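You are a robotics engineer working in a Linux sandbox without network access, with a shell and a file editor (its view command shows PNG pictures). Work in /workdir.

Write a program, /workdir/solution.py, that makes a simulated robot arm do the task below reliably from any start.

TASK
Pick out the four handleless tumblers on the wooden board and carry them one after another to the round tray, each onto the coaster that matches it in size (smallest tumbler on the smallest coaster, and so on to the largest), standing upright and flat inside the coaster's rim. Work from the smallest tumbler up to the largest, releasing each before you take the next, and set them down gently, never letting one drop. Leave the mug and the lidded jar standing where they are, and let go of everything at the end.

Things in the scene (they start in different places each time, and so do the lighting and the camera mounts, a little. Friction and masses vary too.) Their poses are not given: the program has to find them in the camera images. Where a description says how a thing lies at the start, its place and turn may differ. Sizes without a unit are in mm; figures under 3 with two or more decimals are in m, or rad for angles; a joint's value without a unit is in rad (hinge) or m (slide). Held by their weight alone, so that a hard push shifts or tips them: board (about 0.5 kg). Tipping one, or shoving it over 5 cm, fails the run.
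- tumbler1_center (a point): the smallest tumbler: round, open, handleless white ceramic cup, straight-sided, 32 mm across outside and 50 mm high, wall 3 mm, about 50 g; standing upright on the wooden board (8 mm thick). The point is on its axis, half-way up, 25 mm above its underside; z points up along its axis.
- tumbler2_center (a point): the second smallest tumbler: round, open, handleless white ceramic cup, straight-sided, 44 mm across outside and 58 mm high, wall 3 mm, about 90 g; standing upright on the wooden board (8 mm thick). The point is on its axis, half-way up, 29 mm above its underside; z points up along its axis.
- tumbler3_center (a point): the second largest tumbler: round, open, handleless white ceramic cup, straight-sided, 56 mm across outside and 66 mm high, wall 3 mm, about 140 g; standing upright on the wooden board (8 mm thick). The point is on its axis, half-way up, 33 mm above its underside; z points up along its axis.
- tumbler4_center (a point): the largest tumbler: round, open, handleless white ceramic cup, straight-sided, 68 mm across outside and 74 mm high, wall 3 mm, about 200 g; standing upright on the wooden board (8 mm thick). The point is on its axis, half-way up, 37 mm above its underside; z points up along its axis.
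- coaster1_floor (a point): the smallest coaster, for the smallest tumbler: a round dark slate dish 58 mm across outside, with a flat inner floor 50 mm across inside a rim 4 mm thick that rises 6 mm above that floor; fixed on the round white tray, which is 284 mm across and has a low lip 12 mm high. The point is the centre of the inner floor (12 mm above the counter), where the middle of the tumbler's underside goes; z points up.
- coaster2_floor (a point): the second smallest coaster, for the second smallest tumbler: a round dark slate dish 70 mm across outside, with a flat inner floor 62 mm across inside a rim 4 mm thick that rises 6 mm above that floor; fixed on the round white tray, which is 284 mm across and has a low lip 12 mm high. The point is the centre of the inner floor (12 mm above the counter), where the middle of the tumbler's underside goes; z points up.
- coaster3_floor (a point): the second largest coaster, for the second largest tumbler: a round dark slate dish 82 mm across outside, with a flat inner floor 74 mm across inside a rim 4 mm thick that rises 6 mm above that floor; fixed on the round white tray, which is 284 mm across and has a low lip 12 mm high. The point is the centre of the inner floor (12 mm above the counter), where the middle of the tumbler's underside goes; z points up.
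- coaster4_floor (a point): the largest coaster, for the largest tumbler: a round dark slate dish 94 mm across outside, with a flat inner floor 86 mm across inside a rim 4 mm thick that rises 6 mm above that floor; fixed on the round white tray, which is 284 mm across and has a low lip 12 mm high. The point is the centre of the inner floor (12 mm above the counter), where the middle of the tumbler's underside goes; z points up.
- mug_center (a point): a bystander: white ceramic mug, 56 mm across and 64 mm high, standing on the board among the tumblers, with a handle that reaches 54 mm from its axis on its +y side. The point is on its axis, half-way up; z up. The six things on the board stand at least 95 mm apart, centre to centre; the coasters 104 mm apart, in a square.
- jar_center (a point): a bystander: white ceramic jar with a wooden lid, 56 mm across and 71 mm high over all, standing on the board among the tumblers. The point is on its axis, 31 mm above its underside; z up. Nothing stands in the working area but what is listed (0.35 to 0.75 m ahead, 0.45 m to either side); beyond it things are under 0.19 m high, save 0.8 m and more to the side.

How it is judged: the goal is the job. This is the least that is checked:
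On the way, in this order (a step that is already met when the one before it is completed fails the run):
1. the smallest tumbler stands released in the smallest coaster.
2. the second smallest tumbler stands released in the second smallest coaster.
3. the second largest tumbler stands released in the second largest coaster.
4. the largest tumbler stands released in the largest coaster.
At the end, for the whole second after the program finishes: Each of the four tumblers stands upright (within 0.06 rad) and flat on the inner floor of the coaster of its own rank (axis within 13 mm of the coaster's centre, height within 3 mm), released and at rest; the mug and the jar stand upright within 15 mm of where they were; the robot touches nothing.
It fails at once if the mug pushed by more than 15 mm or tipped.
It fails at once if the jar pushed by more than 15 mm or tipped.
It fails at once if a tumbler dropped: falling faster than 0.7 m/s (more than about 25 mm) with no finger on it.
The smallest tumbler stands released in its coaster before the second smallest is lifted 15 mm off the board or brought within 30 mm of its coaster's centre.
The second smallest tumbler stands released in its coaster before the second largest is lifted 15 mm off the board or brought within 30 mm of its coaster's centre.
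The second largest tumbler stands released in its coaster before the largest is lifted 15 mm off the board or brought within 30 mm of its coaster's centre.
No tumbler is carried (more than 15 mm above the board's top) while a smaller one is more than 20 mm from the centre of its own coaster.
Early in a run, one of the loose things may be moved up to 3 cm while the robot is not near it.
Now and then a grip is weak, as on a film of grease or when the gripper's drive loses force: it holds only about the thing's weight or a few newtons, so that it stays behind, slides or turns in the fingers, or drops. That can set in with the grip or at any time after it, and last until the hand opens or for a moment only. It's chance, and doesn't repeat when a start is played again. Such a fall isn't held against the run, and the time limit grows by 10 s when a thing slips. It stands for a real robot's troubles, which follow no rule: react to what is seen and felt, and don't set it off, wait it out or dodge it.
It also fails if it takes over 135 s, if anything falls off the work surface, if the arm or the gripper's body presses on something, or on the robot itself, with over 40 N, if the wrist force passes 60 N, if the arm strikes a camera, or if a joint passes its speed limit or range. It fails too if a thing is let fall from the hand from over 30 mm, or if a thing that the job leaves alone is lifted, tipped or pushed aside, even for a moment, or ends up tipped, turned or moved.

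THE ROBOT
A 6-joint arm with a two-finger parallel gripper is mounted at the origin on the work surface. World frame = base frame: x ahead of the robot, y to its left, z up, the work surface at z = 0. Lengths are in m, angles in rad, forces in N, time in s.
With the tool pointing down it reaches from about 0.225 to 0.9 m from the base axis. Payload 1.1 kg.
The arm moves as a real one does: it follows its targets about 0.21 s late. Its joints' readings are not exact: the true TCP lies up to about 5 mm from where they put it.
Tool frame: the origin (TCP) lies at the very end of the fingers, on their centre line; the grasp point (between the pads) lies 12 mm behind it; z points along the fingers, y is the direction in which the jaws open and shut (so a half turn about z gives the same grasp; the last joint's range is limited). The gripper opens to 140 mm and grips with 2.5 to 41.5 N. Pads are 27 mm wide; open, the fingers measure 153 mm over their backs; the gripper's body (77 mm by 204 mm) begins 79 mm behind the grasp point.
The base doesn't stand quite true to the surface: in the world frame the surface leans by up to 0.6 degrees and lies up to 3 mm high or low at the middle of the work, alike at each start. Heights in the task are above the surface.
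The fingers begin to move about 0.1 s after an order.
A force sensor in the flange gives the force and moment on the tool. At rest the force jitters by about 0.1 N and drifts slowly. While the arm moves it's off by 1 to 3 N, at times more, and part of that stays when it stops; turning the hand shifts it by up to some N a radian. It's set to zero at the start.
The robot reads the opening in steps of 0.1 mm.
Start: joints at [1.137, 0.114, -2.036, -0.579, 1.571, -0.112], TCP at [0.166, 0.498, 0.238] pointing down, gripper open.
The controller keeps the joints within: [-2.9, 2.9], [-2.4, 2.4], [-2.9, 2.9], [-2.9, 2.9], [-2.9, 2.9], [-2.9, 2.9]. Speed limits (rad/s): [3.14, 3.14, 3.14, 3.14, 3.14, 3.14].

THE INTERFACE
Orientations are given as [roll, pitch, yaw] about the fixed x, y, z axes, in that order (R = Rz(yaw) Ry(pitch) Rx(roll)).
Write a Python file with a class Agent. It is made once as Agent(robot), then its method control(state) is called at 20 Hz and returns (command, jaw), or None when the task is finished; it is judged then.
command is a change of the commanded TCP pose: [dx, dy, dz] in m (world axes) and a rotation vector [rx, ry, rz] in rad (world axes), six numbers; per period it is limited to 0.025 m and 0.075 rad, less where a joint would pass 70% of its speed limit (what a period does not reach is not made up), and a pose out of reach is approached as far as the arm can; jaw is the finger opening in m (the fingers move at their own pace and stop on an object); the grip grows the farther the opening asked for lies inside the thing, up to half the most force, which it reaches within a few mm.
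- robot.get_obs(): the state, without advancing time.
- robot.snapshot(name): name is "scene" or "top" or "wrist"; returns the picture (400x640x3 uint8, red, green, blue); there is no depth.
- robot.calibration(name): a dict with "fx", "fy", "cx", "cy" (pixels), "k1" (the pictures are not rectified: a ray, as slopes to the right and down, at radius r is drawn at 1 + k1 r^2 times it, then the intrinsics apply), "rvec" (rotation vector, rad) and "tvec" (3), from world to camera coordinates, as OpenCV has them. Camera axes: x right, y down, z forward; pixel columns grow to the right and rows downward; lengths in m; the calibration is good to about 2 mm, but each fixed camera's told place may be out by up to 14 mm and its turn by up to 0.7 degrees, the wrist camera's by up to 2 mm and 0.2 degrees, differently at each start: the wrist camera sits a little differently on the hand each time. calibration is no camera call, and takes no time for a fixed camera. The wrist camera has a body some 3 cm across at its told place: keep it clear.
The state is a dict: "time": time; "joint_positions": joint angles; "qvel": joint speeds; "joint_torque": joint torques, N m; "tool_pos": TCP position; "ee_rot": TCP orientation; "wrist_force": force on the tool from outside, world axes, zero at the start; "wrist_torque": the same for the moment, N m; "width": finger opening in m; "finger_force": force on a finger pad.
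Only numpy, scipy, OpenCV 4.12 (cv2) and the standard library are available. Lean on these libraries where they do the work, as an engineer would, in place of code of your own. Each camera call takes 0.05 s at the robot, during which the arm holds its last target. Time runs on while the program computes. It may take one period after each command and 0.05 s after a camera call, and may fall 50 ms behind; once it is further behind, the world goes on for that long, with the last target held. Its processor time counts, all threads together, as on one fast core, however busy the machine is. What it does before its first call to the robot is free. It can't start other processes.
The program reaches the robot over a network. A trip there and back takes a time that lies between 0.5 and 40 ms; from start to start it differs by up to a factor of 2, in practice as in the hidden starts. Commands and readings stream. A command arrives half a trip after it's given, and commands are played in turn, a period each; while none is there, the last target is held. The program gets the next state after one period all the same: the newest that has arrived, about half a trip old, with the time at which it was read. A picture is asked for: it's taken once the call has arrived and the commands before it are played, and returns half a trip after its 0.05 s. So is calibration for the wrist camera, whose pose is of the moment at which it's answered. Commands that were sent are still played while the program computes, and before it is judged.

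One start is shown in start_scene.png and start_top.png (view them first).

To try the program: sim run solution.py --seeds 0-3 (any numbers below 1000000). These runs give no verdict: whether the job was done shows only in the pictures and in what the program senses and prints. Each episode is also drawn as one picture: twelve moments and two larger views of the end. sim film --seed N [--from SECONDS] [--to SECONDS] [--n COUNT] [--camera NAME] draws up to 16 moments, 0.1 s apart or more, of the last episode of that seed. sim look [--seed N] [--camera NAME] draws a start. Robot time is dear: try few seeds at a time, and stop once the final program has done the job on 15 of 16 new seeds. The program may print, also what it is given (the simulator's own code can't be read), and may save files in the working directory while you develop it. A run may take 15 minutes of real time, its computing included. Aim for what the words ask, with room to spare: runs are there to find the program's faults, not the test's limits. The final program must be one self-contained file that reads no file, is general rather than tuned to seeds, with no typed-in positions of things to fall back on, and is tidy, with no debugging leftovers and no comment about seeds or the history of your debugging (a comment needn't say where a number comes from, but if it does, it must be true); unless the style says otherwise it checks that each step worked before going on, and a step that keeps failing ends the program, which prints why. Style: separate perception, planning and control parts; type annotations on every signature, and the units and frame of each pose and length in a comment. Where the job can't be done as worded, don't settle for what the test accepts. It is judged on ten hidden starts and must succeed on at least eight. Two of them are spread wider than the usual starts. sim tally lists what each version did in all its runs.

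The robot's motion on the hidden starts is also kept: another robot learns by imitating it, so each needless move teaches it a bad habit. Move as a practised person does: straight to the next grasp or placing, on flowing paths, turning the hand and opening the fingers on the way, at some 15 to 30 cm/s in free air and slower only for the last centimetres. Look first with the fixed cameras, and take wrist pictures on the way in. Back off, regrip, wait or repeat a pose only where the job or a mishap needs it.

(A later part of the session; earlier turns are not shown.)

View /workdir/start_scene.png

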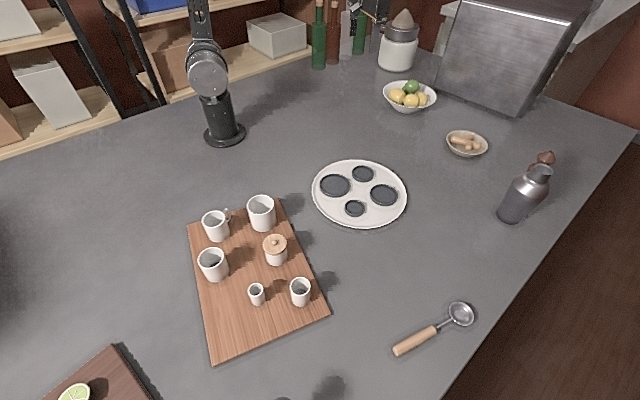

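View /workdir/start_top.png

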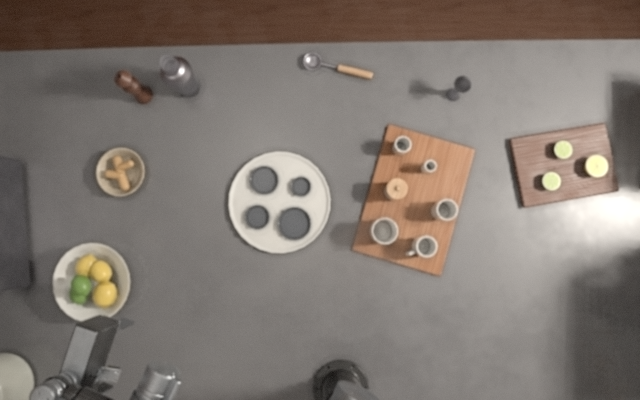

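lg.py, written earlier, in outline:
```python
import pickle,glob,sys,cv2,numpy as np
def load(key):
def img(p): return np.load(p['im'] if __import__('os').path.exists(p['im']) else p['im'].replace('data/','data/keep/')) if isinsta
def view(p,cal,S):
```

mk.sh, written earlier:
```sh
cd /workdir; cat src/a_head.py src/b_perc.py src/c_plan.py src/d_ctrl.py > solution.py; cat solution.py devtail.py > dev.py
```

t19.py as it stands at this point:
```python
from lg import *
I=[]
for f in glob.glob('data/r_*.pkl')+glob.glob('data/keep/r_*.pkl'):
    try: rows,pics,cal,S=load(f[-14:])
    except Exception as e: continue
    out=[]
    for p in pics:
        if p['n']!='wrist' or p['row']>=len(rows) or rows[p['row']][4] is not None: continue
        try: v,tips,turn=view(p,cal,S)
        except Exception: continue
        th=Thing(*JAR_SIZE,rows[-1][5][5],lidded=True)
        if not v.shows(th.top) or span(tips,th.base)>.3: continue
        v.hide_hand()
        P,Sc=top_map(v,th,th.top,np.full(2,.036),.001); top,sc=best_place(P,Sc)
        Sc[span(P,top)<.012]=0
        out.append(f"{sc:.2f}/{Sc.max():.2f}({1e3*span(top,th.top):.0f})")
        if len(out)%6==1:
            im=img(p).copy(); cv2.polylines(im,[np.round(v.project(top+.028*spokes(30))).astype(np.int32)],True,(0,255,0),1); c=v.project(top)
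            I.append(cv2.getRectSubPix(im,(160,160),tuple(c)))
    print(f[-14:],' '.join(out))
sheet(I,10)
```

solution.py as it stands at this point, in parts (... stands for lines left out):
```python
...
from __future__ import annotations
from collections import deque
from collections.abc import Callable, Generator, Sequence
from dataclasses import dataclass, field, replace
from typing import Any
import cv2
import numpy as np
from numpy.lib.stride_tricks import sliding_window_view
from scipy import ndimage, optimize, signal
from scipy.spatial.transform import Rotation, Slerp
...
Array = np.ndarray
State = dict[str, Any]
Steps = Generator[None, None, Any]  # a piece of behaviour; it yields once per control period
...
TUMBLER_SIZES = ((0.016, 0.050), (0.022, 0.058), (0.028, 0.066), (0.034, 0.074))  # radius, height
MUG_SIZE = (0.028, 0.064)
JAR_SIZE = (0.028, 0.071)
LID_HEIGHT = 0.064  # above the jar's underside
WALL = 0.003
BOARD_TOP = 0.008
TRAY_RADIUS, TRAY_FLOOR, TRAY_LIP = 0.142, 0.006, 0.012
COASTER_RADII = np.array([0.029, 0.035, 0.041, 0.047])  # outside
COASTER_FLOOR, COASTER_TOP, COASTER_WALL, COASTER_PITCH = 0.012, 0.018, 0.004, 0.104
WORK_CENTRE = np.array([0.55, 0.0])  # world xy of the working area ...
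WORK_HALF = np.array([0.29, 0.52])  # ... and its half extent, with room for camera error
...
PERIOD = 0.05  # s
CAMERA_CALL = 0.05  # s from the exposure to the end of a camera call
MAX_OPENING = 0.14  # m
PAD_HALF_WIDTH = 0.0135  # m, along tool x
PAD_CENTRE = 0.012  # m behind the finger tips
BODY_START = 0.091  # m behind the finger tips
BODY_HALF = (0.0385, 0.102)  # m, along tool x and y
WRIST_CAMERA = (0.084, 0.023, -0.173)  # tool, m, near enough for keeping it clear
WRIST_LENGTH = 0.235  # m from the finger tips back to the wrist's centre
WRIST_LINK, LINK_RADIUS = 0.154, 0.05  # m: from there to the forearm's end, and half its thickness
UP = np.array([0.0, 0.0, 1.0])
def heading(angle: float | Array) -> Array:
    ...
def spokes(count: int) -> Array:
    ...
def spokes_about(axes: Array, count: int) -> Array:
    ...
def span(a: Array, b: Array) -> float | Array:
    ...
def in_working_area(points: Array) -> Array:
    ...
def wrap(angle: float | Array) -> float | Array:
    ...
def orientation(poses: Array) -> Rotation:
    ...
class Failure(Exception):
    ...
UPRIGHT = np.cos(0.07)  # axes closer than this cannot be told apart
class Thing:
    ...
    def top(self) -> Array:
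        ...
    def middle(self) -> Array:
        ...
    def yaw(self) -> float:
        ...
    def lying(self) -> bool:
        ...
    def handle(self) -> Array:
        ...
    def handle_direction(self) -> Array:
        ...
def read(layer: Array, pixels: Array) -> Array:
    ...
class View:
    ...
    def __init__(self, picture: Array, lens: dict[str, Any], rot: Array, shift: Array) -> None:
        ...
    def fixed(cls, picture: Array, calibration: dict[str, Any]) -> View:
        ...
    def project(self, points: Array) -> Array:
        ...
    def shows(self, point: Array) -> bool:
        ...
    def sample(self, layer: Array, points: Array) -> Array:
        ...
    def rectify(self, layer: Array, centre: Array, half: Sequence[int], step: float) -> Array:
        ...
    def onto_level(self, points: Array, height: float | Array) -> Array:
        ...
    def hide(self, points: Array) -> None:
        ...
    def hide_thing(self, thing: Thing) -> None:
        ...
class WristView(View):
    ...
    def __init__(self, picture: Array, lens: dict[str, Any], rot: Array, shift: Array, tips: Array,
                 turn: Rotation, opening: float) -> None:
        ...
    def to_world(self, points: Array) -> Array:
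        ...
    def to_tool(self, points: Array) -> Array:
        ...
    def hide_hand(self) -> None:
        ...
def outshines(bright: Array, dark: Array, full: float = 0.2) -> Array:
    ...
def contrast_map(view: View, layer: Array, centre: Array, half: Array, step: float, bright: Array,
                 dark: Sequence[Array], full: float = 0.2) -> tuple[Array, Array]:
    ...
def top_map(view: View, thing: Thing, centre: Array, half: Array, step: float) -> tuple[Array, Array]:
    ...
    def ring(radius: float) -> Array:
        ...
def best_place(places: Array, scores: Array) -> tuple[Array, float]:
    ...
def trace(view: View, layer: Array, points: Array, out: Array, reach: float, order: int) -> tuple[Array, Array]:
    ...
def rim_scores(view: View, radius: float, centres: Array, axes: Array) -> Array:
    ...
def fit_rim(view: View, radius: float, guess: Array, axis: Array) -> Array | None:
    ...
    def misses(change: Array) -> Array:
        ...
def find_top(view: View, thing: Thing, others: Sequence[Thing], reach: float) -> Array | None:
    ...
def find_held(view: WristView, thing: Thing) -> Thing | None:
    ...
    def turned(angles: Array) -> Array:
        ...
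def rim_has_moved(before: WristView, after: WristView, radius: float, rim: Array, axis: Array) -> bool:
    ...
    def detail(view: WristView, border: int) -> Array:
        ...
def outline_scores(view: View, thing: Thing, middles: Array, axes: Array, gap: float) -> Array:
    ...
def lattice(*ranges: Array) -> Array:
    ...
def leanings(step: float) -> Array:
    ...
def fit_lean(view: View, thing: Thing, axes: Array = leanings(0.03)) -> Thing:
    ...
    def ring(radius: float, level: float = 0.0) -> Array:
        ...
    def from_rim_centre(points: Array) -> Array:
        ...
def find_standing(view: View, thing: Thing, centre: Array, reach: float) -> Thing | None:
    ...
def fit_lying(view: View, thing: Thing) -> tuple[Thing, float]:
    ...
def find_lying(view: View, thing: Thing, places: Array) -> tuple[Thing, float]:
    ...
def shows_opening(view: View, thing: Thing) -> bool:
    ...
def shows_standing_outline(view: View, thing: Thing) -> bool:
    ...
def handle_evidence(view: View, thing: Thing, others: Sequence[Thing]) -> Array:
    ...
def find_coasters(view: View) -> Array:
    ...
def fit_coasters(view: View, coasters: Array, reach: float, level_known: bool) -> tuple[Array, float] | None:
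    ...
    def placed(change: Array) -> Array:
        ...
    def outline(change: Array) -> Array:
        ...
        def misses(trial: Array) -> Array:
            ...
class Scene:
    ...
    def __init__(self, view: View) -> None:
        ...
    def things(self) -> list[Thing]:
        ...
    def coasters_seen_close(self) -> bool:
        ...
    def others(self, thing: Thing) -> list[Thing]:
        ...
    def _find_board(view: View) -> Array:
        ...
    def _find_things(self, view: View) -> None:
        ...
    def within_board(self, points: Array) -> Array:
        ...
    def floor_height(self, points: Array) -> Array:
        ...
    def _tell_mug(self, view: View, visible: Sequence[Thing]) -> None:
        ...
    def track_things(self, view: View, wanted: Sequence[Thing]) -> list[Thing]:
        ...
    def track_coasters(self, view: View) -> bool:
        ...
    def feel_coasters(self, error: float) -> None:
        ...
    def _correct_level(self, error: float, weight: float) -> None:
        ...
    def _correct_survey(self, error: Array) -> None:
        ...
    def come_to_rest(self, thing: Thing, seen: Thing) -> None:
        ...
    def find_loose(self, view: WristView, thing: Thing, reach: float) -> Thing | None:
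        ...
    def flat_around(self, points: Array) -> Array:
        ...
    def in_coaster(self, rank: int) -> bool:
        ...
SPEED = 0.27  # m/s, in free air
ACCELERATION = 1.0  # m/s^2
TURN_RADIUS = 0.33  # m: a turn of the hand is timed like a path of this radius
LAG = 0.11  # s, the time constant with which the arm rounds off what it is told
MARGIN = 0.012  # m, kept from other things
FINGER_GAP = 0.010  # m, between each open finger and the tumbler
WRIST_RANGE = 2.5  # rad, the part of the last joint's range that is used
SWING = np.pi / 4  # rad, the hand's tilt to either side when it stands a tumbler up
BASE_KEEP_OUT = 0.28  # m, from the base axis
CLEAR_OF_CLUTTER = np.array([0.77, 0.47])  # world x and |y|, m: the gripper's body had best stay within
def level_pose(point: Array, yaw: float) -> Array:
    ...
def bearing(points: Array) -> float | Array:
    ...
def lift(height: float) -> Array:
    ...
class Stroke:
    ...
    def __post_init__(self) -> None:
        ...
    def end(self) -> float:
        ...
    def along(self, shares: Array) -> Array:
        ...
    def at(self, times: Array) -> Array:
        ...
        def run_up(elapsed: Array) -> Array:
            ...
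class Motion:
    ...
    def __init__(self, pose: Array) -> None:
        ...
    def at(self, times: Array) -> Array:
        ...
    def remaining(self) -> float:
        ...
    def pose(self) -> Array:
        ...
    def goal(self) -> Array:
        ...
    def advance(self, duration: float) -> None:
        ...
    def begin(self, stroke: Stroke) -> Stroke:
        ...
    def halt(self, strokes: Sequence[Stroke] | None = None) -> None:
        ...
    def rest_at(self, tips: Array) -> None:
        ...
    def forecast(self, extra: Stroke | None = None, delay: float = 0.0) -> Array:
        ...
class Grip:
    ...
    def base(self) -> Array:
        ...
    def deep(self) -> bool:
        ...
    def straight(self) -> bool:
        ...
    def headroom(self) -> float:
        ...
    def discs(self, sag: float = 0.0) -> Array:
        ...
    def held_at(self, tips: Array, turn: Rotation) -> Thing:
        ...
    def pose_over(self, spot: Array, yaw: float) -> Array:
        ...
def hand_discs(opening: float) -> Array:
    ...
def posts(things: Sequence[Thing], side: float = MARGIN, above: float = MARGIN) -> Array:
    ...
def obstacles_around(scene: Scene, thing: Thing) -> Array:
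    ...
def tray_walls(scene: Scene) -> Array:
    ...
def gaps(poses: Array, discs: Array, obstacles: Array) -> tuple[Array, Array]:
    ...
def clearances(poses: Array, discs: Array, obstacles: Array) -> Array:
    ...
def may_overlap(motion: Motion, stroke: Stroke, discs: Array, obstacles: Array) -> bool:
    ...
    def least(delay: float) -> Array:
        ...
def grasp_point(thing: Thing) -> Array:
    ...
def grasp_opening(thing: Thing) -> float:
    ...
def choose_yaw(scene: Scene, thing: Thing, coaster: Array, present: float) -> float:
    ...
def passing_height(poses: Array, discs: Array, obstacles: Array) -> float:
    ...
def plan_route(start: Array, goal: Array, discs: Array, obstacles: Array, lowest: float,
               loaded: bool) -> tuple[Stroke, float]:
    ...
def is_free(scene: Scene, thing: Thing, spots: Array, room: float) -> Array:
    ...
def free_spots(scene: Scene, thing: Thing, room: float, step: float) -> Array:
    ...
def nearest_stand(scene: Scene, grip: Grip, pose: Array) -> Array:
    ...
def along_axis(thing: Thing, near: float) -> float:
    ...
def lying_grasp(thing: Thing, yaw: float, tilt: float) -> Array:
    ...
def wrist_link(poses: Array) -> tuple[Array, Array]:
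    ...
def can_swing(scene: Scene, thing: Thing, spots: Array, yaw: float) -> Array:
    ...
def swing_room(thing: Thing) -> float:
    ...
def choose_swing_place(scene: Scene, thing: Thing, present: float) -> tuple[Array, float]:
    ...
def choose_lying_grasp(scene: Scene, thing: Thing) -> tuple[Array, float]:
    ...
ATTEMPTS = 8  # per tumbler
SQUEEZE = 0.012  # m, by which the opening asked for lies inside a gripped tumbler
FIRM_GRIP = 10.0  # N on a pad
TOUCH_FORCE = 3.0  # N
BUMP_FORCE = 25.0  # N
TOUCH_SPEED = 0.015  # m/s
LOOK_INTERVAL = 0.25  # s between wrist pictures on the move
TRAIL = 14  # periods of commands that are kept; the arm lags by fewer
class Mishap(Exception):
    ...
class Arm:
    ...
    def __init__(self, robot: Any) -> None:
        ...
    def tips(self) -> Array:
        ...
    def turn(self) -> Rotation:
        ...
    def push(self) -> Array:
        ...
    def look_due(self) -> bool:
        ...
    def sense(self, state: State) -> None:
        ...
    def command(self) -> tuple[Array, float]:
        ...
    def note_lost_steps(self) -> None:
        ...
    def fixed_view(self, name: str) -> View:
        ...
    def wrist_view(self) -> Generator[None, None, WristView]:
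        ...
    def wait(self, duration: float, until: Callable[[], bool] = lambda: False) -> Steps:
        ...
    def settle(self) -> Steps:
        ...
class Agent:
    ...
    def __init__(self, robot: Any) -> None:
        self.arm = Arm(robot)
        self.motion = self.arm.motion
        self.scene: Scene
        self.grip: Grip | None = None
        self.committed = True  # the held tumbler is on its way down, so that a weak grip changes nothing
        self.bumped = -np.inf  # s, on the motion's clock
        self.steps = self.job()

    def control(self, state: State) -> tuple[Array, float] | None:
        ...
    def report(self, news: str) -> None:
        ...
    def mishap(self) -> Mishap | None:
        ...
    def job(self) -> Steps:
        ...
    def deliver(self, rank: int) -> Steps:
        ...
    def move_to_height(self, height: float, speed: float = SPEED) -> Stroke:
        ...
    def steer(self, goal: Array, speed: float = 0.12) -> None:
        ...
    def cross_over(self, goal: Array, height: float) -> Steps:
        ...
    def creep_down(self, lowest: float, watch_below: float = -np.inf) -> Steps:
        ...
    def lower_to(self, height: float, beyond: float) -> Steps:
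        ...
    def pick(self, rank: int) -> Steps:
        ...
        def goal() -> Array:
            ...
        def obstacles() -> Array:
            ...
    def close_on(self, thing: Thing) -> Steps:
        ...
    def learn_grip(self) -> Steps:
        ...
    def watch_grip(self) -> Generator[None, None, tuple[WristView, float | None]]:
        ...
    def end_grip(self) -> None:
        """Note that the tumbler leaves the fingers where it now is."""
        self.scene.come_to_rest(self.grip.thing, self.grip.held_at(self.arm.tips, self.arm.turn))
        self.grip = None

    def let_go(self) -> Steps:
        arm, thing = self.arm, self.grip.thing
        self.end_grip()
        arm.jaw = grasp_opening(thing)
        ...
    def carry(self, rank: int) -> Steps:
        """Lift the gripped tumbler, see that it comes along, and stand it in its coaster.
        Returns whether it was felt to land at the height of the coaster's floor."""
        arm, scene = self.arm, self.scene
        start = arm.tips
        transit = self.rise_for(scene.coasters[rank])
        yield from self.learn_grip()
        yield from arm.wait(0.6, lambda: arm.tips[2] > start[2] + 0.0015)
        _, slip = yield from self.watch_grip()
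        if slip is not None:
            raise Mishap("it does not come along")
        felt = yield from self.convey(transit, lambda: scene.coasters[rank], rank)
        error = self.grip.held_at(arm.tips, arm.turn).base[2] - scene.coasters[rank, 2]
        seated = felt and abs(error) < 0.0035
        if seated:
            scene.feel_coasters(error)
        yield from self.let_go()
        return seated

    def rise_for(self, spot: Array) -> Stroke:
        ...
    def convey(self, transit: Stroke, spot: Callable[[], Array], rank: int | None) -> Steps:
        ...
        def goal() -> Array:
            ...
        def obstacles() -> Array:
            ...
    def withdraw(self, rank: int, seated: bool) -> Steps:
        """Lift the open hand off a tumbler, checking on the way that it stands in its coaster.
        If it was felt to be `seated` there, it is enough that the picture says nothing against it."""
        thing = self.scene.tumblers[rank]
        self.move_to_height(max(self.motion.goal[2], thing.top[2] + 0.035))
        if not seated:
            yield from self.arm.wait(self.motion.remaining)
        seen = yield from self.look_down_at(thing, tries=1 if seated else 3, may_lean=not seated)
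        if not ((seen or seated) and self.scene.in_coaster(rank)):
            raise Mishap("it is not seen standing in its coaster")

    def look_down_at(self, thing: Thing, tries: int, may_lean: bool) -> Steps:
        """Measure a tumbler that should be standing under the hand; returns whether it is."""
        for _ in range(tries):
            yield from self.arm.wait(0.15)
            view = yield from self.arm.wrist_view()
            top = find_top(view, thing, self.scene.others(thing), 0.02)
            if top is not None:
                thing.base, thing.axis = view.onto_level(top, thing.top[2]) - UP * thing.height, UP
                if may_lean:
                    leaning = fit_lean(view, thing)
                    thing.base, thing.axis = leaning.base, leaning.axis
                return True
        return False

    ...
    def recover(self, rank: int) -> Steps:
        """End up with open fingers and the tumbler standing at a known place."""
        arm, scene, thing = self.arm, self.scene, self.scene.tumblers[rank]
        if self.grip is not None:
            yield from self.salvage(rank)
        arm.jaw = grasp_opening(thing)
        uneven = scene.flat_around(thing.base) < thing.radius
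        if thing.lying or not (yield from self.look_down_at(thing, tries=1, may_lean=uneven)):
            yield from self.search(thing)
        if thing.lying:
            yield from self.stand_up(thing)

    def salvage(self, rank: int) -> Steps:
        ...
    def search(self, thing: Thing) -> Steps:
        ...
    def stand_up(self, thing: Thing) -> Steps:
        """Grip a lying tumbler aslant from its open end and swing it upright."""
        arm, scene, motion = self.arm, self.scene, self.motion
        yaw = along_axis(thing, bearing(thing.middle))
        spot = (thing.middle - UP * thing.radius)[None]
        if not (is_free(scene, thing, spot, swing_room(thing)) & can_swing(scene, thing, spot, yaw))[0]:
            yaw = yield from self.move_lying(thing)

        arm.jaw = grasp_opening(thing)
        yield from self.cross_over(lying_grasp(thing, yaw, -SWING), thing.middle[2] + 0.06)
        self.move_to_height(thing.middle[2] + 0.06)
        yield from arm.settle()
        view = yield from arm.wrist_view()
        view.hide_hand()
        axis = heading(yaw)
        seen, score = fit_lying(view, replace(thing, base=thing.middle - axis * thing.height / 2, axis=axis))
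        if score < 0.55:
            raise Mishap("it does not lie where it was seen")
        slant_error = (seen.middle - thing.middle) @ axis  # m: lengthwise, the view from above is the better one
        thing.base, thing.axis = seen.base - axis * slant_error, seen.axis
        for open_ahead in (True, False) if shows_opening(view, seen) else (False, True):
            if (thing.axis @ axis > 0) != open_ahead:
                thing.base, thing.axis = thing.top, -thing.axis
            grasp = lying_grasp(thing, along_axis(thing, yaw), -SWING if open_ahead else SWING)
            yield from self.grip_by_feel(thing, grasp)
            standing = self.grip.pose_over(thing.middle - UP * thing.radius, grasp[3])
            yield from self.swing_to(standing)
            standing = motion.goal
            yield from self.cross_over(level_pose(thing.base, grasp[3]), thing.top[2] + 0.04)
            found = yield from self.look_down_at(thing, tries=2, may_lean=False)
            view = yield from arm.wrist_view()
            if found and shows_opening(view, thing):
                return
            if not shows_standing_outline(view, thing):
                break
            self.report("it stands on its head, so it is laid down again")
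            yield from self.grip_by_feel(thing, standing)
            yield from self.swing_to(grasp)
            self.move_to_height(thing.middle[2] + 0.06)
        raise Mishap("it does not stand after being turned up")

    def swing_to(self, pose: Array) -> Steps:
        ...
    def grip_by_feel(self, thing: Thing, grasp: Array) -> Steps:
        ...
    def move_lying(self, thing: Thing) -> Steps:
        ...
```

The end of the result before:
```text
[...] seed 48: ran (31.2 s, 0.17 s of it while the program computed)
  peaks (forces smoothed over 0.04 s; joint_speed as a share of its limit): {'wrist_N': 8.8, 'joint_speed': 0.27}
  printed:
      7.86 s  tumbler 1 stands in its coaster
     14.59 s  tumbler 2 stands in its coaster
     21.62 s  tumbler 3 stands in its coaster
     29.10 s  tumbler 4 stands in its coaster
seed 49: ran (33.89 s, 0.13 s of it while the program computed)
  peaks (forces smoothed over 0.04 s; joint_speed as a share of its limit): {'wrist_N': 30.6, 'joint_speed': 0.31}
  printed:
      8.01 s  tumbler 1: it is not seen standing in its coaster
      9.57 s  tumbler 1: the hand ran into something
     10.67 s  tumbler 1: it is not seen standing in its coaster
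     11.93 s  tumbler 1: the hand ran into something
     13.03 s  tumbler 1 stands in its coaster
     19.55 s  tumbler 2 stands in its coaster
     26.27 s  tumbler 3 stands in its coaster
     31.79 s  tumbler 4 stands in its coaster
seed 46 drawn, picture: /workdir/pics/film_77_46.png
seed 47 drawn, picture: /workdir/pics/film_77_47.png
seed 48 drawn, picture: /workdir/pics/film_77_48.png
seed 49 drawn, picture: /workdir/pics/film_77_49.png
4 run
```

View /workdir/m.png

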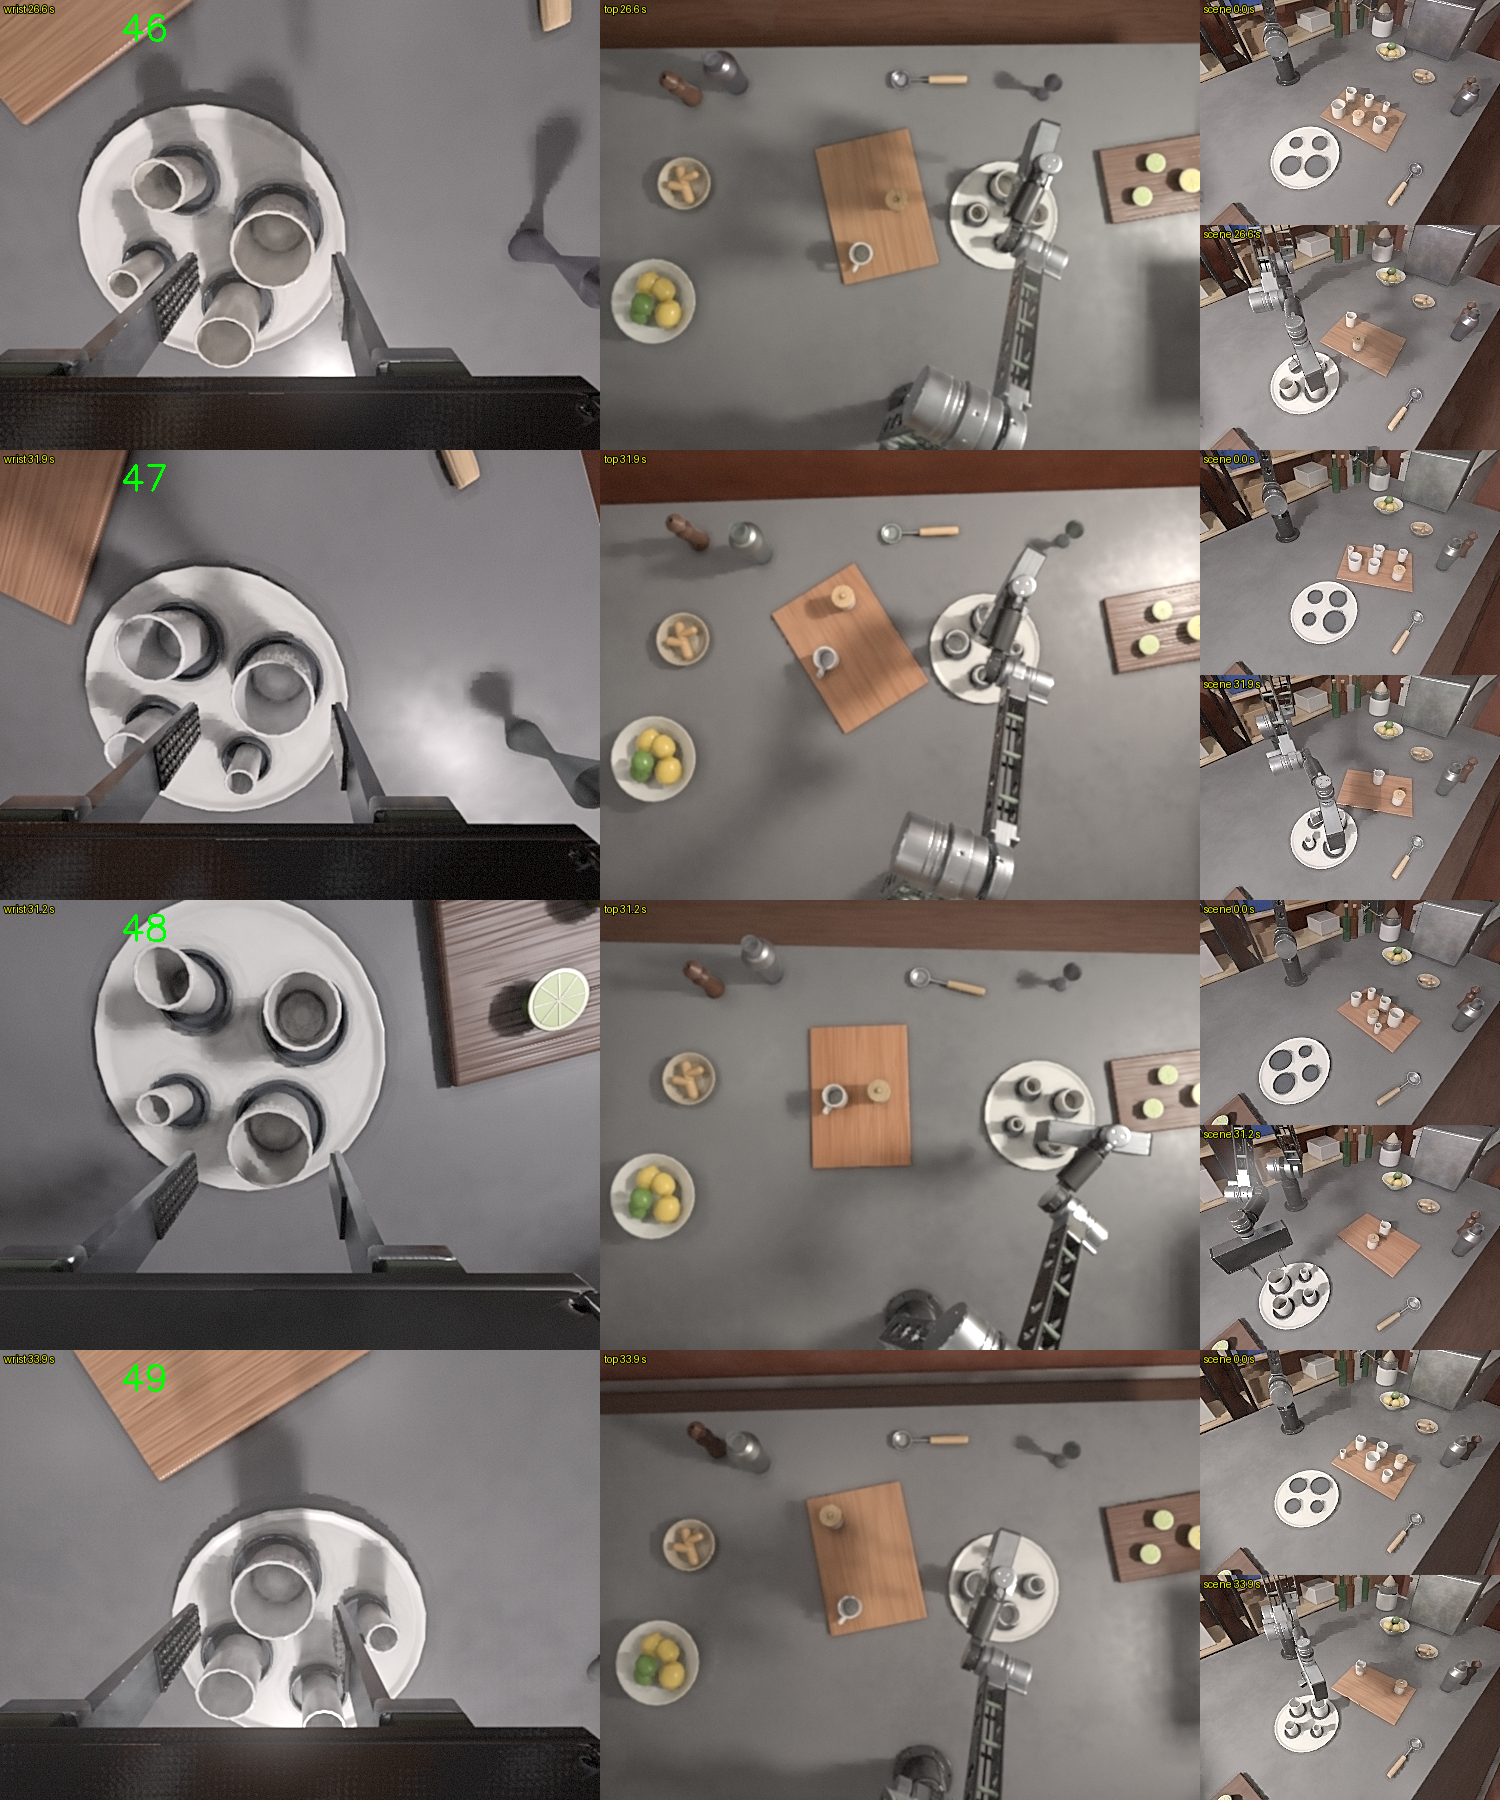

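```bash
cd /workdir && sim film --seed 49 --from 6.5 --to 13 --n 16 --camera wrist; cp $(ls -t pics/part* | head -1) m2.png; rm -f data/r_*; sim run dev.py --seeds 49; python3 - <<'E'
from lg import *
rows,pics,cal,S=load(glob.glob('data/r_*.pkl')[0][-14:])
for r in rows:
    if r[0]['time']<13 and r[5] and int(r[0]['time']*20)%3==0: print(round(r[0]['time'],2),r[0]['tool_pos'],r[0]['wrist_force'].round(0),r[4],r[5][0],r[6][0])
E
```

View /workdir/m2.png

```text
picture: /workdir/pics/part_8_49.png
seed 49: ran (29.6 s, 0.11 s of it while the program computed)
  peaks (forces smoothed over 0.04 s; joint_speed as a share of its limit): {'wrist_N': 12.03, 'joint_speed': 0.31}
  printed:
    log /workdir/data/r_1799228790895768681.pkl
      7.08 s    creep felt=True err=-4.6 above lowest=7.5
      8.13 s    look True lean [-0.2085  0.    ] off [13.4  2.2  1.1]
      8.13 s  tumbler 1: it is not seen standing in its coaster
      8.39 s    look True lean [0. 0.] off [ 2.8  2.2 -0. ]
      8.89 s    look True lean [0. 0.] off [ 3.   2.2 -0. ]
      8.89 s  tumbler 1 stands in its coaster
     15.01 s    creep felt=True err=-1.7 above lowest=9.0
     15.41 s    look True lean [0. 0.] off [ 1.3 -0.2 -0. ]
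     15.41 s  tumbler 2 stands in its coaster
     21.58 s    creep felt=True err=0.7 above lowest=15.7
     21.98 s    look True lean [0. 0.] off [ 1.6 -0.2 -0. ]
     21.98 s  tumbler 3 stands in its coaster
     27.10 s    creep felt=True err=-1.0 above lowest=17.8
     27.50 s    look True lean [0. 0.] off [1.4 0.3 0. ]
     27.50 s  tumbler 4 stands in its coaster
seed 49 drawn, picture: /workdir/pics/film_78_49.png
1 run
0.0 [0.1657 0.4973 0.2377] [0. 0. 0.] None [0.4189 0.0542 0.008 ] [ 0.5485 -0.2169  0.012 ]
0.31 [0.1657 0.4974 0.2379] [ 0.  0. -0.] None [0.4189 0.0542 0.008 ] [ 0.5485 -0.2169  0.012 ]
0.46 [0.168  0.4939 0.2383] [-1.  1. -0.] None [0.4189 0.0542 0.008 ] [ 0.5485 -0.2169  0.012 ]
0.61 [0.1777 0.4774 0.2382] [-1.  2. -1.] None [0.4189 0.0542 0.008 ] [ 0.5485 -0.2169  0.012 ]
0.76 [0.1947 0.4489 0.2387] [-0. -0. -1.] None [0.4189 0.0542 0.008 ] [ 0.5485 -0.2169  0.012 ]
0.91 [0.2141 0.4155 0.239 ] [ 0.  1. -1.] None [0.4189 0.0542 0.008 ] [ 0.5485 -0.2169  0.012 ]
1.06 [0.2344 0.3812 0.2395] [0. 0. 1.] None [0.4189 0.0542 0.008 ] [ 0.5485 -0.2169  0.012 ]
1.21 [0.2545 0.3461 0.2394] [1. 1. 1.] None [0.4189 0.0542 0.008 ] [ 0.5485 -0.2169  0.012 ]
1.36 [0.2745 0.311  0.2394] [ 0.  2. -0.] None [0.4189 0.0542 0.008 ] [ 0.5485 -0.2169  0.012 ]
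1.51 [0.2945 0.2759 0.2393] [ 0.  0. -1.] None [0.4189 0.0542 0.008 ] [ 0.5485 -0.2169  0.012 ]
1.82 [0.3349 0.2047 0.2392] [ 0.  1. -0.] None [0.42   0.0487 0.0049] [ 0.5487 -0.2202  0.012 ]
1.97 [0.3551 0.1666 0.2389] [-0. -1.  1.] None [0.4184 0.0504 0.0048] [ 0.5487 -0.2202  0.012 ]
2.12 [0.3738 0.1312 0.2373] [-0. -0.  0.] None [0.4178 0.05   0.0041] [ 0.5475 -0.2173  0.0156]
2.27 [0.3941 0.0973 0.2274] [1. 0. 1.] None [0.4178 0.05   0.0041] [ 0.5475 -0.2173  0.0156]
2.57 [0.4165 0.0558 0.1711] [ 0. -1.  1.] None [0.4168 0.0512 0.0033] [ 0.5475 -0.2173  0.0156]
2.72 [0.4183 0.0521 0.1376] [ 1. -2.  0.] None [0.4159 0.0522 0.0032] [ 0.5475 -0.2173  0.0156]
2.87 [0.4186 0.0516 0.1057] [0. 0. 1.] None [0.4158 0.0523 0.0034] [ 0.5475 -0.2173  0.0156]
3.02 [0.4178 0.0516 0.0721] [ 0. -0.  0.] None [0.4158 0.0523 0.0034] [ 0.5475 -0.2173  0.0156]
3.33 [0.416  0.0517 0.0273] [ 0.  0. -0.] None [0.4161 0.0525 0.003 ] [ 0.5475 -0.2173  0.0156]
3.48 [0.4168 0.0518 0.024 ] [ 1. -0.  0.] None [0.4161 0.0525 0.003 ] [ 0.5475 -0.2173  0.0156]
3.62 [0.417  0.0523 0.023 ] [-0.  0.  3.] [-0.0001 -0.     -0.0299] [0.4161 0.0525 0.003 ] [ 0.5475 -0.2173  0.0156]
3.77 [0.4172 0.0525 0.023 ] [ 0. -1.  4.] [-0.0016 -0.0005 -0.0299] [0.4161 0.0525 0.003 ] [ 0.5475 -0.2173  0.0156]
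3.92 [0.415  0.0528 0.0265] [ 1.  1. -1.] [-0.0016 -0.0005 -0.0299] [0.4161 0.0525 0.003 ] [ 0.5475 -0.2173  0.0156]
4.08 [0.415  0.0529 0.0397] [-0.  0. -1.] [-0.0016 -0.0005 -0.0299] [0.4161 0.0525 0.003 ] [ 0.5475 -0.2173  0.0156]
4.22 [0.4158 0.0525 0.0535] [-0.  0. -1.] [-0.0016 -0.0005 -0.0299] [0.4161 0.0525 0.003 ] [ 0.5475 -0.2173  0.0156]
4.38 [0.4212 0.0433 0.0631] [-0.  1.  0.] [-0.0016 -0.0005 -0.0299] [0.4161 0.0525 0.003 ] [ 0.5475 -0.2173  0.0156]
4.67 [ 0.4502 -0.0119  0.0665] [ 1.  1. -1.] [-0.0016 -0.0005 -0.0299] [0.4161 0.0525 0.003 ] [ 0.5475 -0.2173  0.0156]
4.83 [ 0.4684 -0.0481  0.0666] [1. 1. 0.] [-0.0016 -0.0005 -0.0299] [0.4161 0.0525 0.003 ] [ 0.5475 -0.2173  0.0156]
4.97 [ 0.4854 -0.0833  0.0666] [ 0.  0. -1.] [-0.0016 -0.0005 -0.0299] [0.4161 0.0525 0.003 ] [ 0.5472 -0.2206  0.0121]
5.13 [ 0.5042 -0.1215  0.0666] [ 0. -0.  0.] [-0.0016 -0.0005 -0.0299] [0.4161 0.0525 0.003 ] [ 0.5472 -0.2206  0.0121]
5.43 [ 0.5361 -0.1907  0.0661] [ 1. -0. -0.] [-0.0016 -0.0005 -0.0299] [0.4161 0.0525 0.003 ] [ 0.5477 -0.2205  0.0126]
5.58 [ 0.5445 -0.2097  0.0584] [ 1. -0. -0.] [-0.0016 -0.0005 -0.0299] [0.4161 0.0525 0.003 ] [ 0.5481 -0.22    0.0133]
5.73 [ 0.5465 -0.2153  0.0485] [-0. -0. -1.] [-0.0016 -0.0005 -0.0299] [0.4161 0.0525 0.003 ] [ 0.5481 -0.22    0.0133]
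5.88 [ 0.5485 -0.2168  0.0457] [ 0.  0. -1.] [-0.0016 -0.0005 -0.0299] [0.4161 0.0525 0.003 ] [ 0.5481 -0.22    0.0133]
6.03 [ 0.5493 -0.2174  0.0436] [ 0. -0. -0.] [-0.0016 -0.0005 -0.0299] [0.4161 0.0525 0.003 ] [ 0.5481 -0.22    0.0133]
6.18 [ 0.5494 -0.2177  0.0412] [ 1.  0. -0.] [-0.0016 -0.0005 -0.0299] [0.4161 0.0525 0.003 ] [ 0.5481 -0.22    0.0133]
6.33 [ 0.5495 -0.2179  0.0389] [ 0.  0. -0.] [-0.0016 -0.0005 -0.0299] [0.4161 0.0525 0.003 ] [ 0.5481 -0.22    0.0133]
6.48 [ 0.5496 -0.2181  0.0367] [-0.  1. -0.] [-0.0016 -0.0005 -0.0299] [0.4161 0.0525 0.003 ] [ 0.5481 -0.22    0.0133]
6.63 [ 0.5498 -0.2182  0.0345] [ 0.  0. -0.] [-0.0016 -0.0005 -0.0299] [0.4161 0.0525 0.003 ] [ 0.5481 -0.22    0.0133]
6.78 [ 0.55   -0.2182  0.0324] [ 0. -0. -0.] [-0.0016 -0.0005 -0.0299] [0.4161 0.0525 0.003 ] [ 0.5481 -0.22    0.0133]
6.93 [ 0.5497 -0.2181  0.0299] [ 0. -0. -0.] [-0.0016 -0.0005 -0.0299] [0.4161 0.0525 0.003 ] [ 0.5481 -0.22    0.0133]
7.08 [ 0.5504 -0.2185  0.0288] [-2.  1. 10.] None [ 0.5496 -0.2198  0.0133] [ 0.5481 -0.22    0.0133]
7.23 [ 0.5504 -0.2185  0.0281] [-0.  0.  0.] None [ 0.5496 -0.2198  0.0133] [ 0.5481 -0.22    0.0133]
7.38 [ 0.5494 -0.218   0.0273] [ 0. -0. -0.] None [ 0.5496 -0.2198  0.0133] [ 0.5481 -0.22    0.0133]
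7.53 [ 0.5484 -0.2174  0.0316] [ 1.  0. -1.] None [ 0.5496 -0.2198  0.0133] [ 0.5481 -0.22    0.0133]
7.68 [ 0.5481 -0.2173  0.0508] [ 0. -0. -0.] None [ 0.5496 -0.2198  0.0133] [ 0.5481 -0.22    0.0133]
7.83 [ 0.5494 -0.218   0.0775] [-0. -0. -1.] None [ 0.5496 -0.2198  0.0133] [ 0.5481 -0.22    0.0133]
7.98 [ 0.5498 -0.2182  0.0935] [-0.  0.  0.] None [ 0.5496 -0.2198  0.0133] [ 0.5481 -0.22    0.0133]
8.28 [ 0.549  -0.2178  0.0977] [ 1. -0. -0.] None [ 0.5615 -0.2178  0.0144] [ 0.5481 -0.22    0.0133]
8.44 [ 0.5491 -0.2179  0.0984] [ 0. -0. -1.] None [ 0.5509 -0.2177  0.0133] [ 0.5481 -0.22    0.0133]
8.59 [ 0.5493 -0.2179  0.0988] [ 1. -0. -1.] None [ 0.5509 -0.2177  0.0133] [ 0.5481 -0.22    0.0133]
8.74 [ 0.5493 -0.2179  0.0989] [ 1.  0. -0.] None [ 0.5509 -0.2177  0.0133] [ 0.5481 -0.22    0.0133]
9.04 [ 0.5494 -0.218   0.099 ] [ 1.  0. -1.] None [ 0.5511 -0.2178  0.0133] [ 0.5481 -0.22    0.0133]
9.19 [ 0.5514 -0.2128  0.0991] [ 1. -1. -0.] None [ 0.5511 -0.2178  0.0133] [ 0.5481 -0.22    0.0133]
9.34 [ 0.559  -0.192   0.0992] [ 0. -0. -1.] None [ 0.5511 -0.2178  0.0133] [ 0.5481 -0.22    0.0133]
9.49 [ 0.5712 -0.1596  0.1001] [ 1.  0. -0.] None [ 0.5511 -0.2178  0.0133] [ 0.5481 -0.22    0.0133]
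9.64 [ 0.5846 -0.1229  0.1003] [ 0. -0. -1.] None [ 0.5511 -0.2178  0.0133] [ 0.5481 -0.22    0.0133]
9.79 [ 0.5985 -0.0843  0.1003] [-0.  0.  1.] None [ 0.5511 -0.2178  0.0133] [ 0.5481 -0.22    0.0133]
9.94 [ 0.6117 -0.0474  0.1002] [-1. -1.  0.] None [ 0.5511 -0.2178  0.0133] [ 0.5481 -0.22    0.0133]
10.09 [ 0.6255 -0.009   0.1002] [-0. -0. -0.] None [ 0.5511 -0.2178  0.0133] [ 0.5481 -0.22    0.0133]
10.39 [0.6521 0.0653 0.0999] [ 1.  0. -0.] None [ 0.5511 -0.2178  0.0133] [ 0.5481 -0.22    0.0133]
10.54 [0.6614 0.0924 0.0926] [1. 1. 0.] None [ 0.5511 -0.2178  0.0133] [ 0.5481 -0.22    0.0133]
10.69 [0.665  0.1029 0.0713] [-0.  0. -0.] None [ 0.5511 -0.2178  0.0133] [ 0.5481 -0.22    0.0133]
10.8 [0.6659 0.1041 0.0508] [1. 0. 0.] None [ 0.5511 -0.2178  0.0133] [ 0.5481 -0.22    0.0133]
10.95 [0.6654 0.1041 0.0306] [-0. -0. -1.] None [ 0.5511 -0.2178  0.0133] [ 0.5481 -0.22    0.0133]
11.1 [0.6659 0.1041 0.0237] [0. 0. 0.] None [ 0.5511 -0.2178  0.0133] [ 0.5481 -0.22    0.0133]
11.25 [0.6664 0.1042 0.0224] [-0.  0.  0.] None [ 0.5511 -0.2178  0.0133] [ 0.5481 -0.22    0.0133]
11.55 [0.6656 0.1041 0.0229] [ 0.  0. -2.] [-0.0031 -0.0002 -0.0393] [ 0.5511 -0.2178  0.0133] [ 0.5481 -0.22    0.0133]
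11.85 [0.6656 0.1041 0.0514] [ 1. -0. -1.] [-0.0031 -0.0002 -0.0393] [ 0.5511 -0.2178  0.0133] [ 0.5481 -0.22    0.0133]
12.0 [0.6626 0.0996 0.0667] [ 1.  0. -1.] [-0.0031 -0.0002 -0.0393] [ 0.5511 -0.2178  0.0133] [ 0.5481 -0.22    0.0133]
12.15 [0.6475 0.0836 0.0707] [ 1.  1. -1.] [-0.0031 -0.0002 -0.0393] [ 0.5511 -0.2178  0.0133] [ 0.5481 -0.22    0.0133]
12.3 [0.6253 0.0572 0.0717] [ 1. -1. -1.] [-0.0031 -0.0002 -0.0393] [ 0.5511 -0.2178  0.0133] [ 0.5481 -0.22    0.0133]
12.6 [ 0.5802 -0.0064  0.0723] [-0.  0. -2.] [-0.0031 -0.0002 -0.0393] [ 0.5511 -0.2178  0.0133] [ 0.5481 -0.22    0.0133]
12.76 [ 0.5582 -0.0433  0.0723] [-0. -1. -1.] [-0.0031 -0.0002 -0.0393] [ 0.5511 -0.2178  0.0133] [ 0.5481 -0.22    0.0133]
12.91 [ 0.5409 -0.0763  0.0724] [ 1.  1. -2.] [-0.0031 -0.0002 -0.0393] [ 0.5511 -0.2178  0.0133] [ 0.5481 -0.22    0.0133]
```

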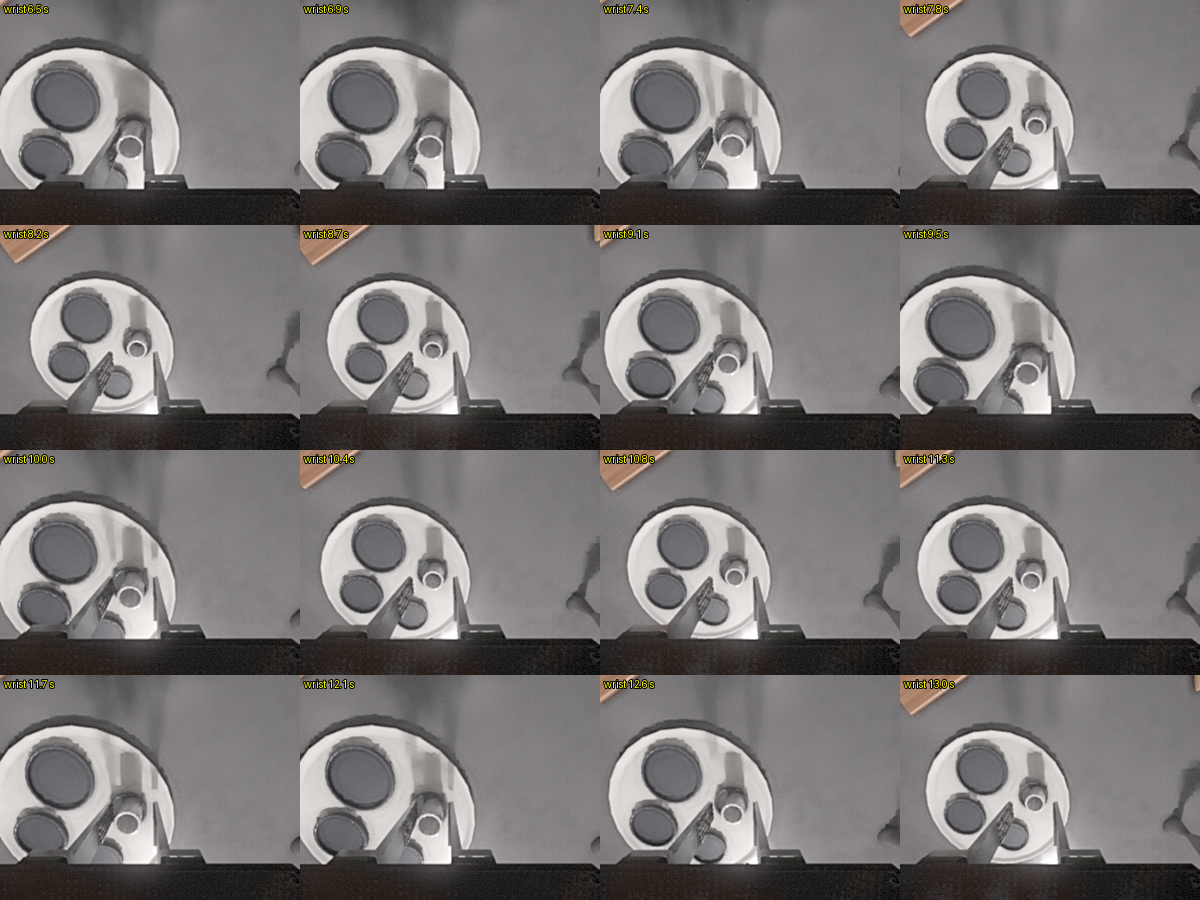

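```bash
cd /workdir && cat t12.py; cat > t26.py <<'E'
from lg import *
def rim_axis(view,thing):
    out,crest=spokes_about(thing.axis,64),thing.radius-WALL/2
    pts,found=trace(view,view.white,thing.top+crest*out,out,.003,order=2)
    rays=pts[found]-view.eye
    def misses(c):
        axis=Rotation.from_rotvec([c[3],c[4],0]).apply(UP); eye=view.eye-thing.top-c[:3]
        return np.linalg.norm(eye-rays*((eye@axis)/(rays@axis))[:,None],axis=1)-crest
    f=optimize.least_squares(misses,np.zeros(5),loss='cauchy',f_scale=.0004,x_scale=[.001]*3+[.05]*2,max_nfev=15)
    return Rotation.from_rotvec([*f.x[3:],0]).apply(UP),found.sum()
for f in glob.glob('data/r_*.pkl')+glob.glob('data/keep/r_*.pkl'):
    rows,pics,cal,S=load(f[-14:])
    for p in pics:
        if p['n']!='wrist' or p['row']>=len(rows)-1: continue
        r=rows[p['row']]
        if r[4] is not None or abs(r[1][4])>.1: continue
        v,tips,_=view(p,cal,S)
        for k in range(4):
            t=Thing(*TUMBLER_SIZES[k],r[5][k])
            if span(tips,t.base)<.025 and .01<tips[2]-t.top[2]<.12 and span(t.base,r[6][k])<.03:
                top=find_top(v,t,[],.02)
                if top is None: continue
                t.base=v.onto_level(top,t.top[2])-UP*t.height; a,n=rim_axis(v,t)
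                print(f[-14:-4],round(p['t'],2),k,fit_lean(v,t).axis[:2].round(2),a[:2].round(2),n)
E
python3 t26.py
```

```text
from lg import *
from t10 import L
import time
I=[]
def draw(im,v,th,c):
    ring=th.radius*spokes_about(th.axis,24)
    for e in (th.base,th.top): cv2.polylines(im,[np.round(v.project(e+ring)*2+.5).astype(np.int32)],True,c,1)
for key,ts in L.items():
    rows,pics,cal,S=load(key); sc=Scene(View.fixed(img(pics[0]),cal['top']))
    for k,t in enumerate(ts):
        p=min(pics,key=lambda p:abs(p['t']-t+.05)); v,tips,turn=view(p,cal,S); v.hide_hand()
        R_=rows[p['row']]; sc.board=sc.board+sc.top_error; sc.coasters=R_[6]
        th=Thing(*TUMBLER_SIZES[k],np.zeros(3)); c=tips+turn.apply([.05,0,0]); c[2]=0
        g=c+np.mgrid[-.14:.14:.004,-.14:.14:.004,0:1].reshape(3,-1).T; g[:,2]=sc.floor_height(g)+th.radius
        t0=time.process_time(); f,s=find_lying(v,th,g); t0=time.process_time()-t0
        im=cv2.resize(img(p),None,fx=2,fy=2,interpolation=cv2.INTER_CUBIC); msg=''
        u=find_standing(v,th,c+UP*(th.height+.008),.14); su=0
        if u:
            u=fit_lean(v,u); draw(im,v,u,(0,0,255)); msg=f'up z={u.base[2]:.3f} lean {u.axis[:2]}'
        else:
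            draw(im,v,f,(255,0,0))
            p=min(pics,key=lambda p:abs(p['t']-t-2.95)); v2,_,turn=view(p,cal,S); v2.hide_hand()
            if f.axis@turn.apply([1,0,0])<0: f=replace(f,base=f.top,axis=-f.axis)
            f2,s2=fit_lying(v2,f); msg=f'second {s2:.2f} shift {1e3*(f2.middle-f.middle)} uneven {end_unevenness(v2,f2):.3f}'
        print(key,k,f'lying {s:.2f} ({t0:.2f}s) upright {su:.2f}',msg); I.append(im[60:560,360:840])
sheet(I,4)
0895768681 8.08 0 [-0.21  0.  ] [-0.01 -0.04] 64
0895768681 8.34 0 [0. 0.] [-0.01 -0.05] 64
0895768681 8.84 0 [0. 0.] [-0.02 -0.03] 64
7121110514 17.82 1 [0. 0.] [0.13 0.02] 64
7121110514 23.85 2 [0. 0.] [ 0.09 -0.06] 64
7121110514 36.6 3 [0. 0.] [0.05 0.04] 64
7124929546 13.27 1 [0. 0.] [ 0.07 -0.01] 64
7124929546 19.94 2 [0. 0.] [ 0.06 -0.08] 64
7124929546 20.24 2 [0. 0.] [ 0.06 -0.09] 64
7124929546 25.56 3 [0. 0.] [-0.09  0.02] 64
```

```bash
cd /workdir && python3 - <<'E'
p='src/d_ctrl.py'; s=open(p).read()
def rep(a,b):
    global s
    assert a in s,a
    s=s.replace(a,b)
rep("""        self.bumped = -np.inf  # s, on the motion's clock
""","""        self.set_true = False  # the last tumbler was set down clear of its coaster's rim, so it cannot lean
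        self.bumped = -np.inf  # s, on the motion's clock
""")
rep("""        self.grip = None

    def let_go(self) -> Steps:
        arm, thing = self.arm, self.grip.thing
        self.end_grip()
""","""        self.grip, self.set_true = None, False

    def held_inside_coaster(self) -> bool:
        \"\"\"Whether the tumbler is held well and so near a coaster's centre that it misses the rim.\"\"\"
        base = self.grip.held_at(self.arm.tips, self.arm.turn).base
        return bool(self.grip.deep and self.scene.coasters_seen_close and span(self.scene.coasters, base).min() < 0.005)

    def let_go(self) -> Steps:
        arm, thing, inside = self.arm, self.grip.thing, self.held_inside_coaster()
        self.end_grip()
        self.set_true = inside
""")
rep("""        seated = felt and abs(error) < 0.0035
        if seated:
            scene.feel_coasters(error)
        yield from self.let_go()
        return seated
""","""        early = felt and error > (0.004 if scene.coasters_felt else 0.008)
        if felt and not early and abs(error) < 0.0055:
            scene.feel_coasters(error)
        yield from self.let_go()
        self.set_true &= not early
        return felt and self.set_true
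""")
rep("Returns whether it was felt to land at the height of the coaster's floor.","Returns whether it was felt to land on the coaster's floor.")
rep("tries=1 if seated else 3, may_lean=not seated)","tries=1 if seated else 3)")
rep("def look_down_at(self, thing: Thing, tries: int, may_lean: bool)","def look_down_at(self, thing: Thing, tries: int)")
rep("                if may_lean:\n","                if not self.set_true and self.scene.flat_around(thing.base) < thing.radius:\n")
rep("        uneven = scene.flat_around(thing.base) < thing.radius\n","")
rep("tries=1, may_lean=uneven)","tries=1)")
rep("tries=2, may_lean=False)","tries=2)")
open(p,'w').write(s)
s=open('devtail.py').read().replace(", may_lean","");open('devtail.py','w').write(s)
E
sh mk.sh; awk 'length>120' solution.py; grep -n may_lean solution.py; sed -n '/def recover/,/def salvage/p' solution.py; rm -f data/r_*; sim run dev.py --seeds 49 | grep -v creep; sim run devdrop.py --seeds 15 | grep -v creep
```

```text
    def recover(self, rank: int) -> Steps:
        """End up with open fingers and the tumbler standing at a known place."""
        arm, scene, thing = self.arm, self.scene, self.scene.tumblers[rank]
        if self.grip is not None:
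            yield from self.salvage(rank)
        arm.jaw = grasp_opening(thing)
        if thing.lying or not (yield from self.look_down_at(thing, tries=1)):
            yield from self.search(thing)
        if thing.lying:
            yield from self.stand_up(thing)

    def salvage(self, rank: int) -> Steps:
seed 49: ran (27.31 s, 0.12 s of it while the program computed)
  peaks (forces smoothed over 0.04 s; joint_speed as a share of its limit): {'wrist_N': 15.54, 'joint_speed': 0.31}
  printed:
    log /workdir/data/r_1799228893430692140.pkl
      7.34 s    look True lean [0. 0.] off [ 1.7 -0.2 -0. ]
      7.34 s  tumbler 1 stands in its coaster
     13.07 s    look True lean [0. 0.] off [ 1.7 -0.2  0. ]
     13.07 s  tumbler 2 stands in its coaster
     19.68 s    look True lean [0. 0.] off [ 2.3 -0.9 -0. ]
     19.68 s  tumbler 3 stands in its coaster
     25.21 s    look True lean [0. 0.] off [ 1.4  0.2 -0. ]
     25.21 s  tumbler 4 stands in its coaster
seed 49 drawn, picture: /workdir/pics/film_79_49.png
1 run
seed 15: ran (38.36 s, 0.43 s of it while the program computed)
  peaks (forces smoothed over 0.04 s; joint_speed as a share of its limit): {'wrist_N': 12.87, 'joint_speed': 0.27}
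  printed:
    log /workdir/data/r_1799228932338872639.pkl
    INJECT 4.57 cup 1 [0.5532 0.2185 0.0621]
      4.77 s    slip 7.0 rim [ -2.9815  -3.5716 -21.7369] axis [ 0. -0. -1.]
      4.92 s    slip 21.7 rim [-2.9815 -3.5716 -0.    ] axis [ 0. -0. -1.]
      4.92 s  tumbler 1: it slides in the fingers
      5.03 s    slip 0.0 rim [-2.9815 -3.5716 -0.    ] axis [ 0. -0. -1.]
      5.08 s  tumbler 1: it fell out of the fingers
      5.33 s    look False lean [0. 0.] off [-39.8 292.6 -14.8]
      7.18 s    found [0.5576 0.1719 0.0294] [0. 0. 1.]
     12.82 s    look True lean [0. 0.] off [ 2.6 -0.2 -0. ]
     12.82 s  tumbler 1 stands in its coaster
    INJECT 16.84 cup 2 [0.4194 0.0837 0.0691]
     17.24 s    slip 39.1 rim [-0.7069 -2.7294 -0.    ] axis [ 0.  0. -1.]
     17.24 s  tumbler 2: it slides in the fingers
     17.29 s  tumbler 2: it fell out of the fingers
     17.55 s    look False lean [0. 0.] off [-55.7 192.1 -12.9]
     19.47 s    found [0.4366 0.0385 0.0266] [0. 0. 1.]
     24.10 s    look True lean [0. 0.] off [ 1.8 -0.  -0. ]
     24.10 s  tumbler 2 stands in its coaster
     29.93 s    look True lean [0. 0.] off [1.2 0.9 0. ]
     29.93 s  tumbler 3 stands in its coaster
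     36.26 s    look True lean [0. 0.] off [1.5 0.5 0. ]
     36.26 s  tumbler 4 stands in its coaster
seed 15 drawn, picture: /workdir/pics/film_80_15.png
1 run
```

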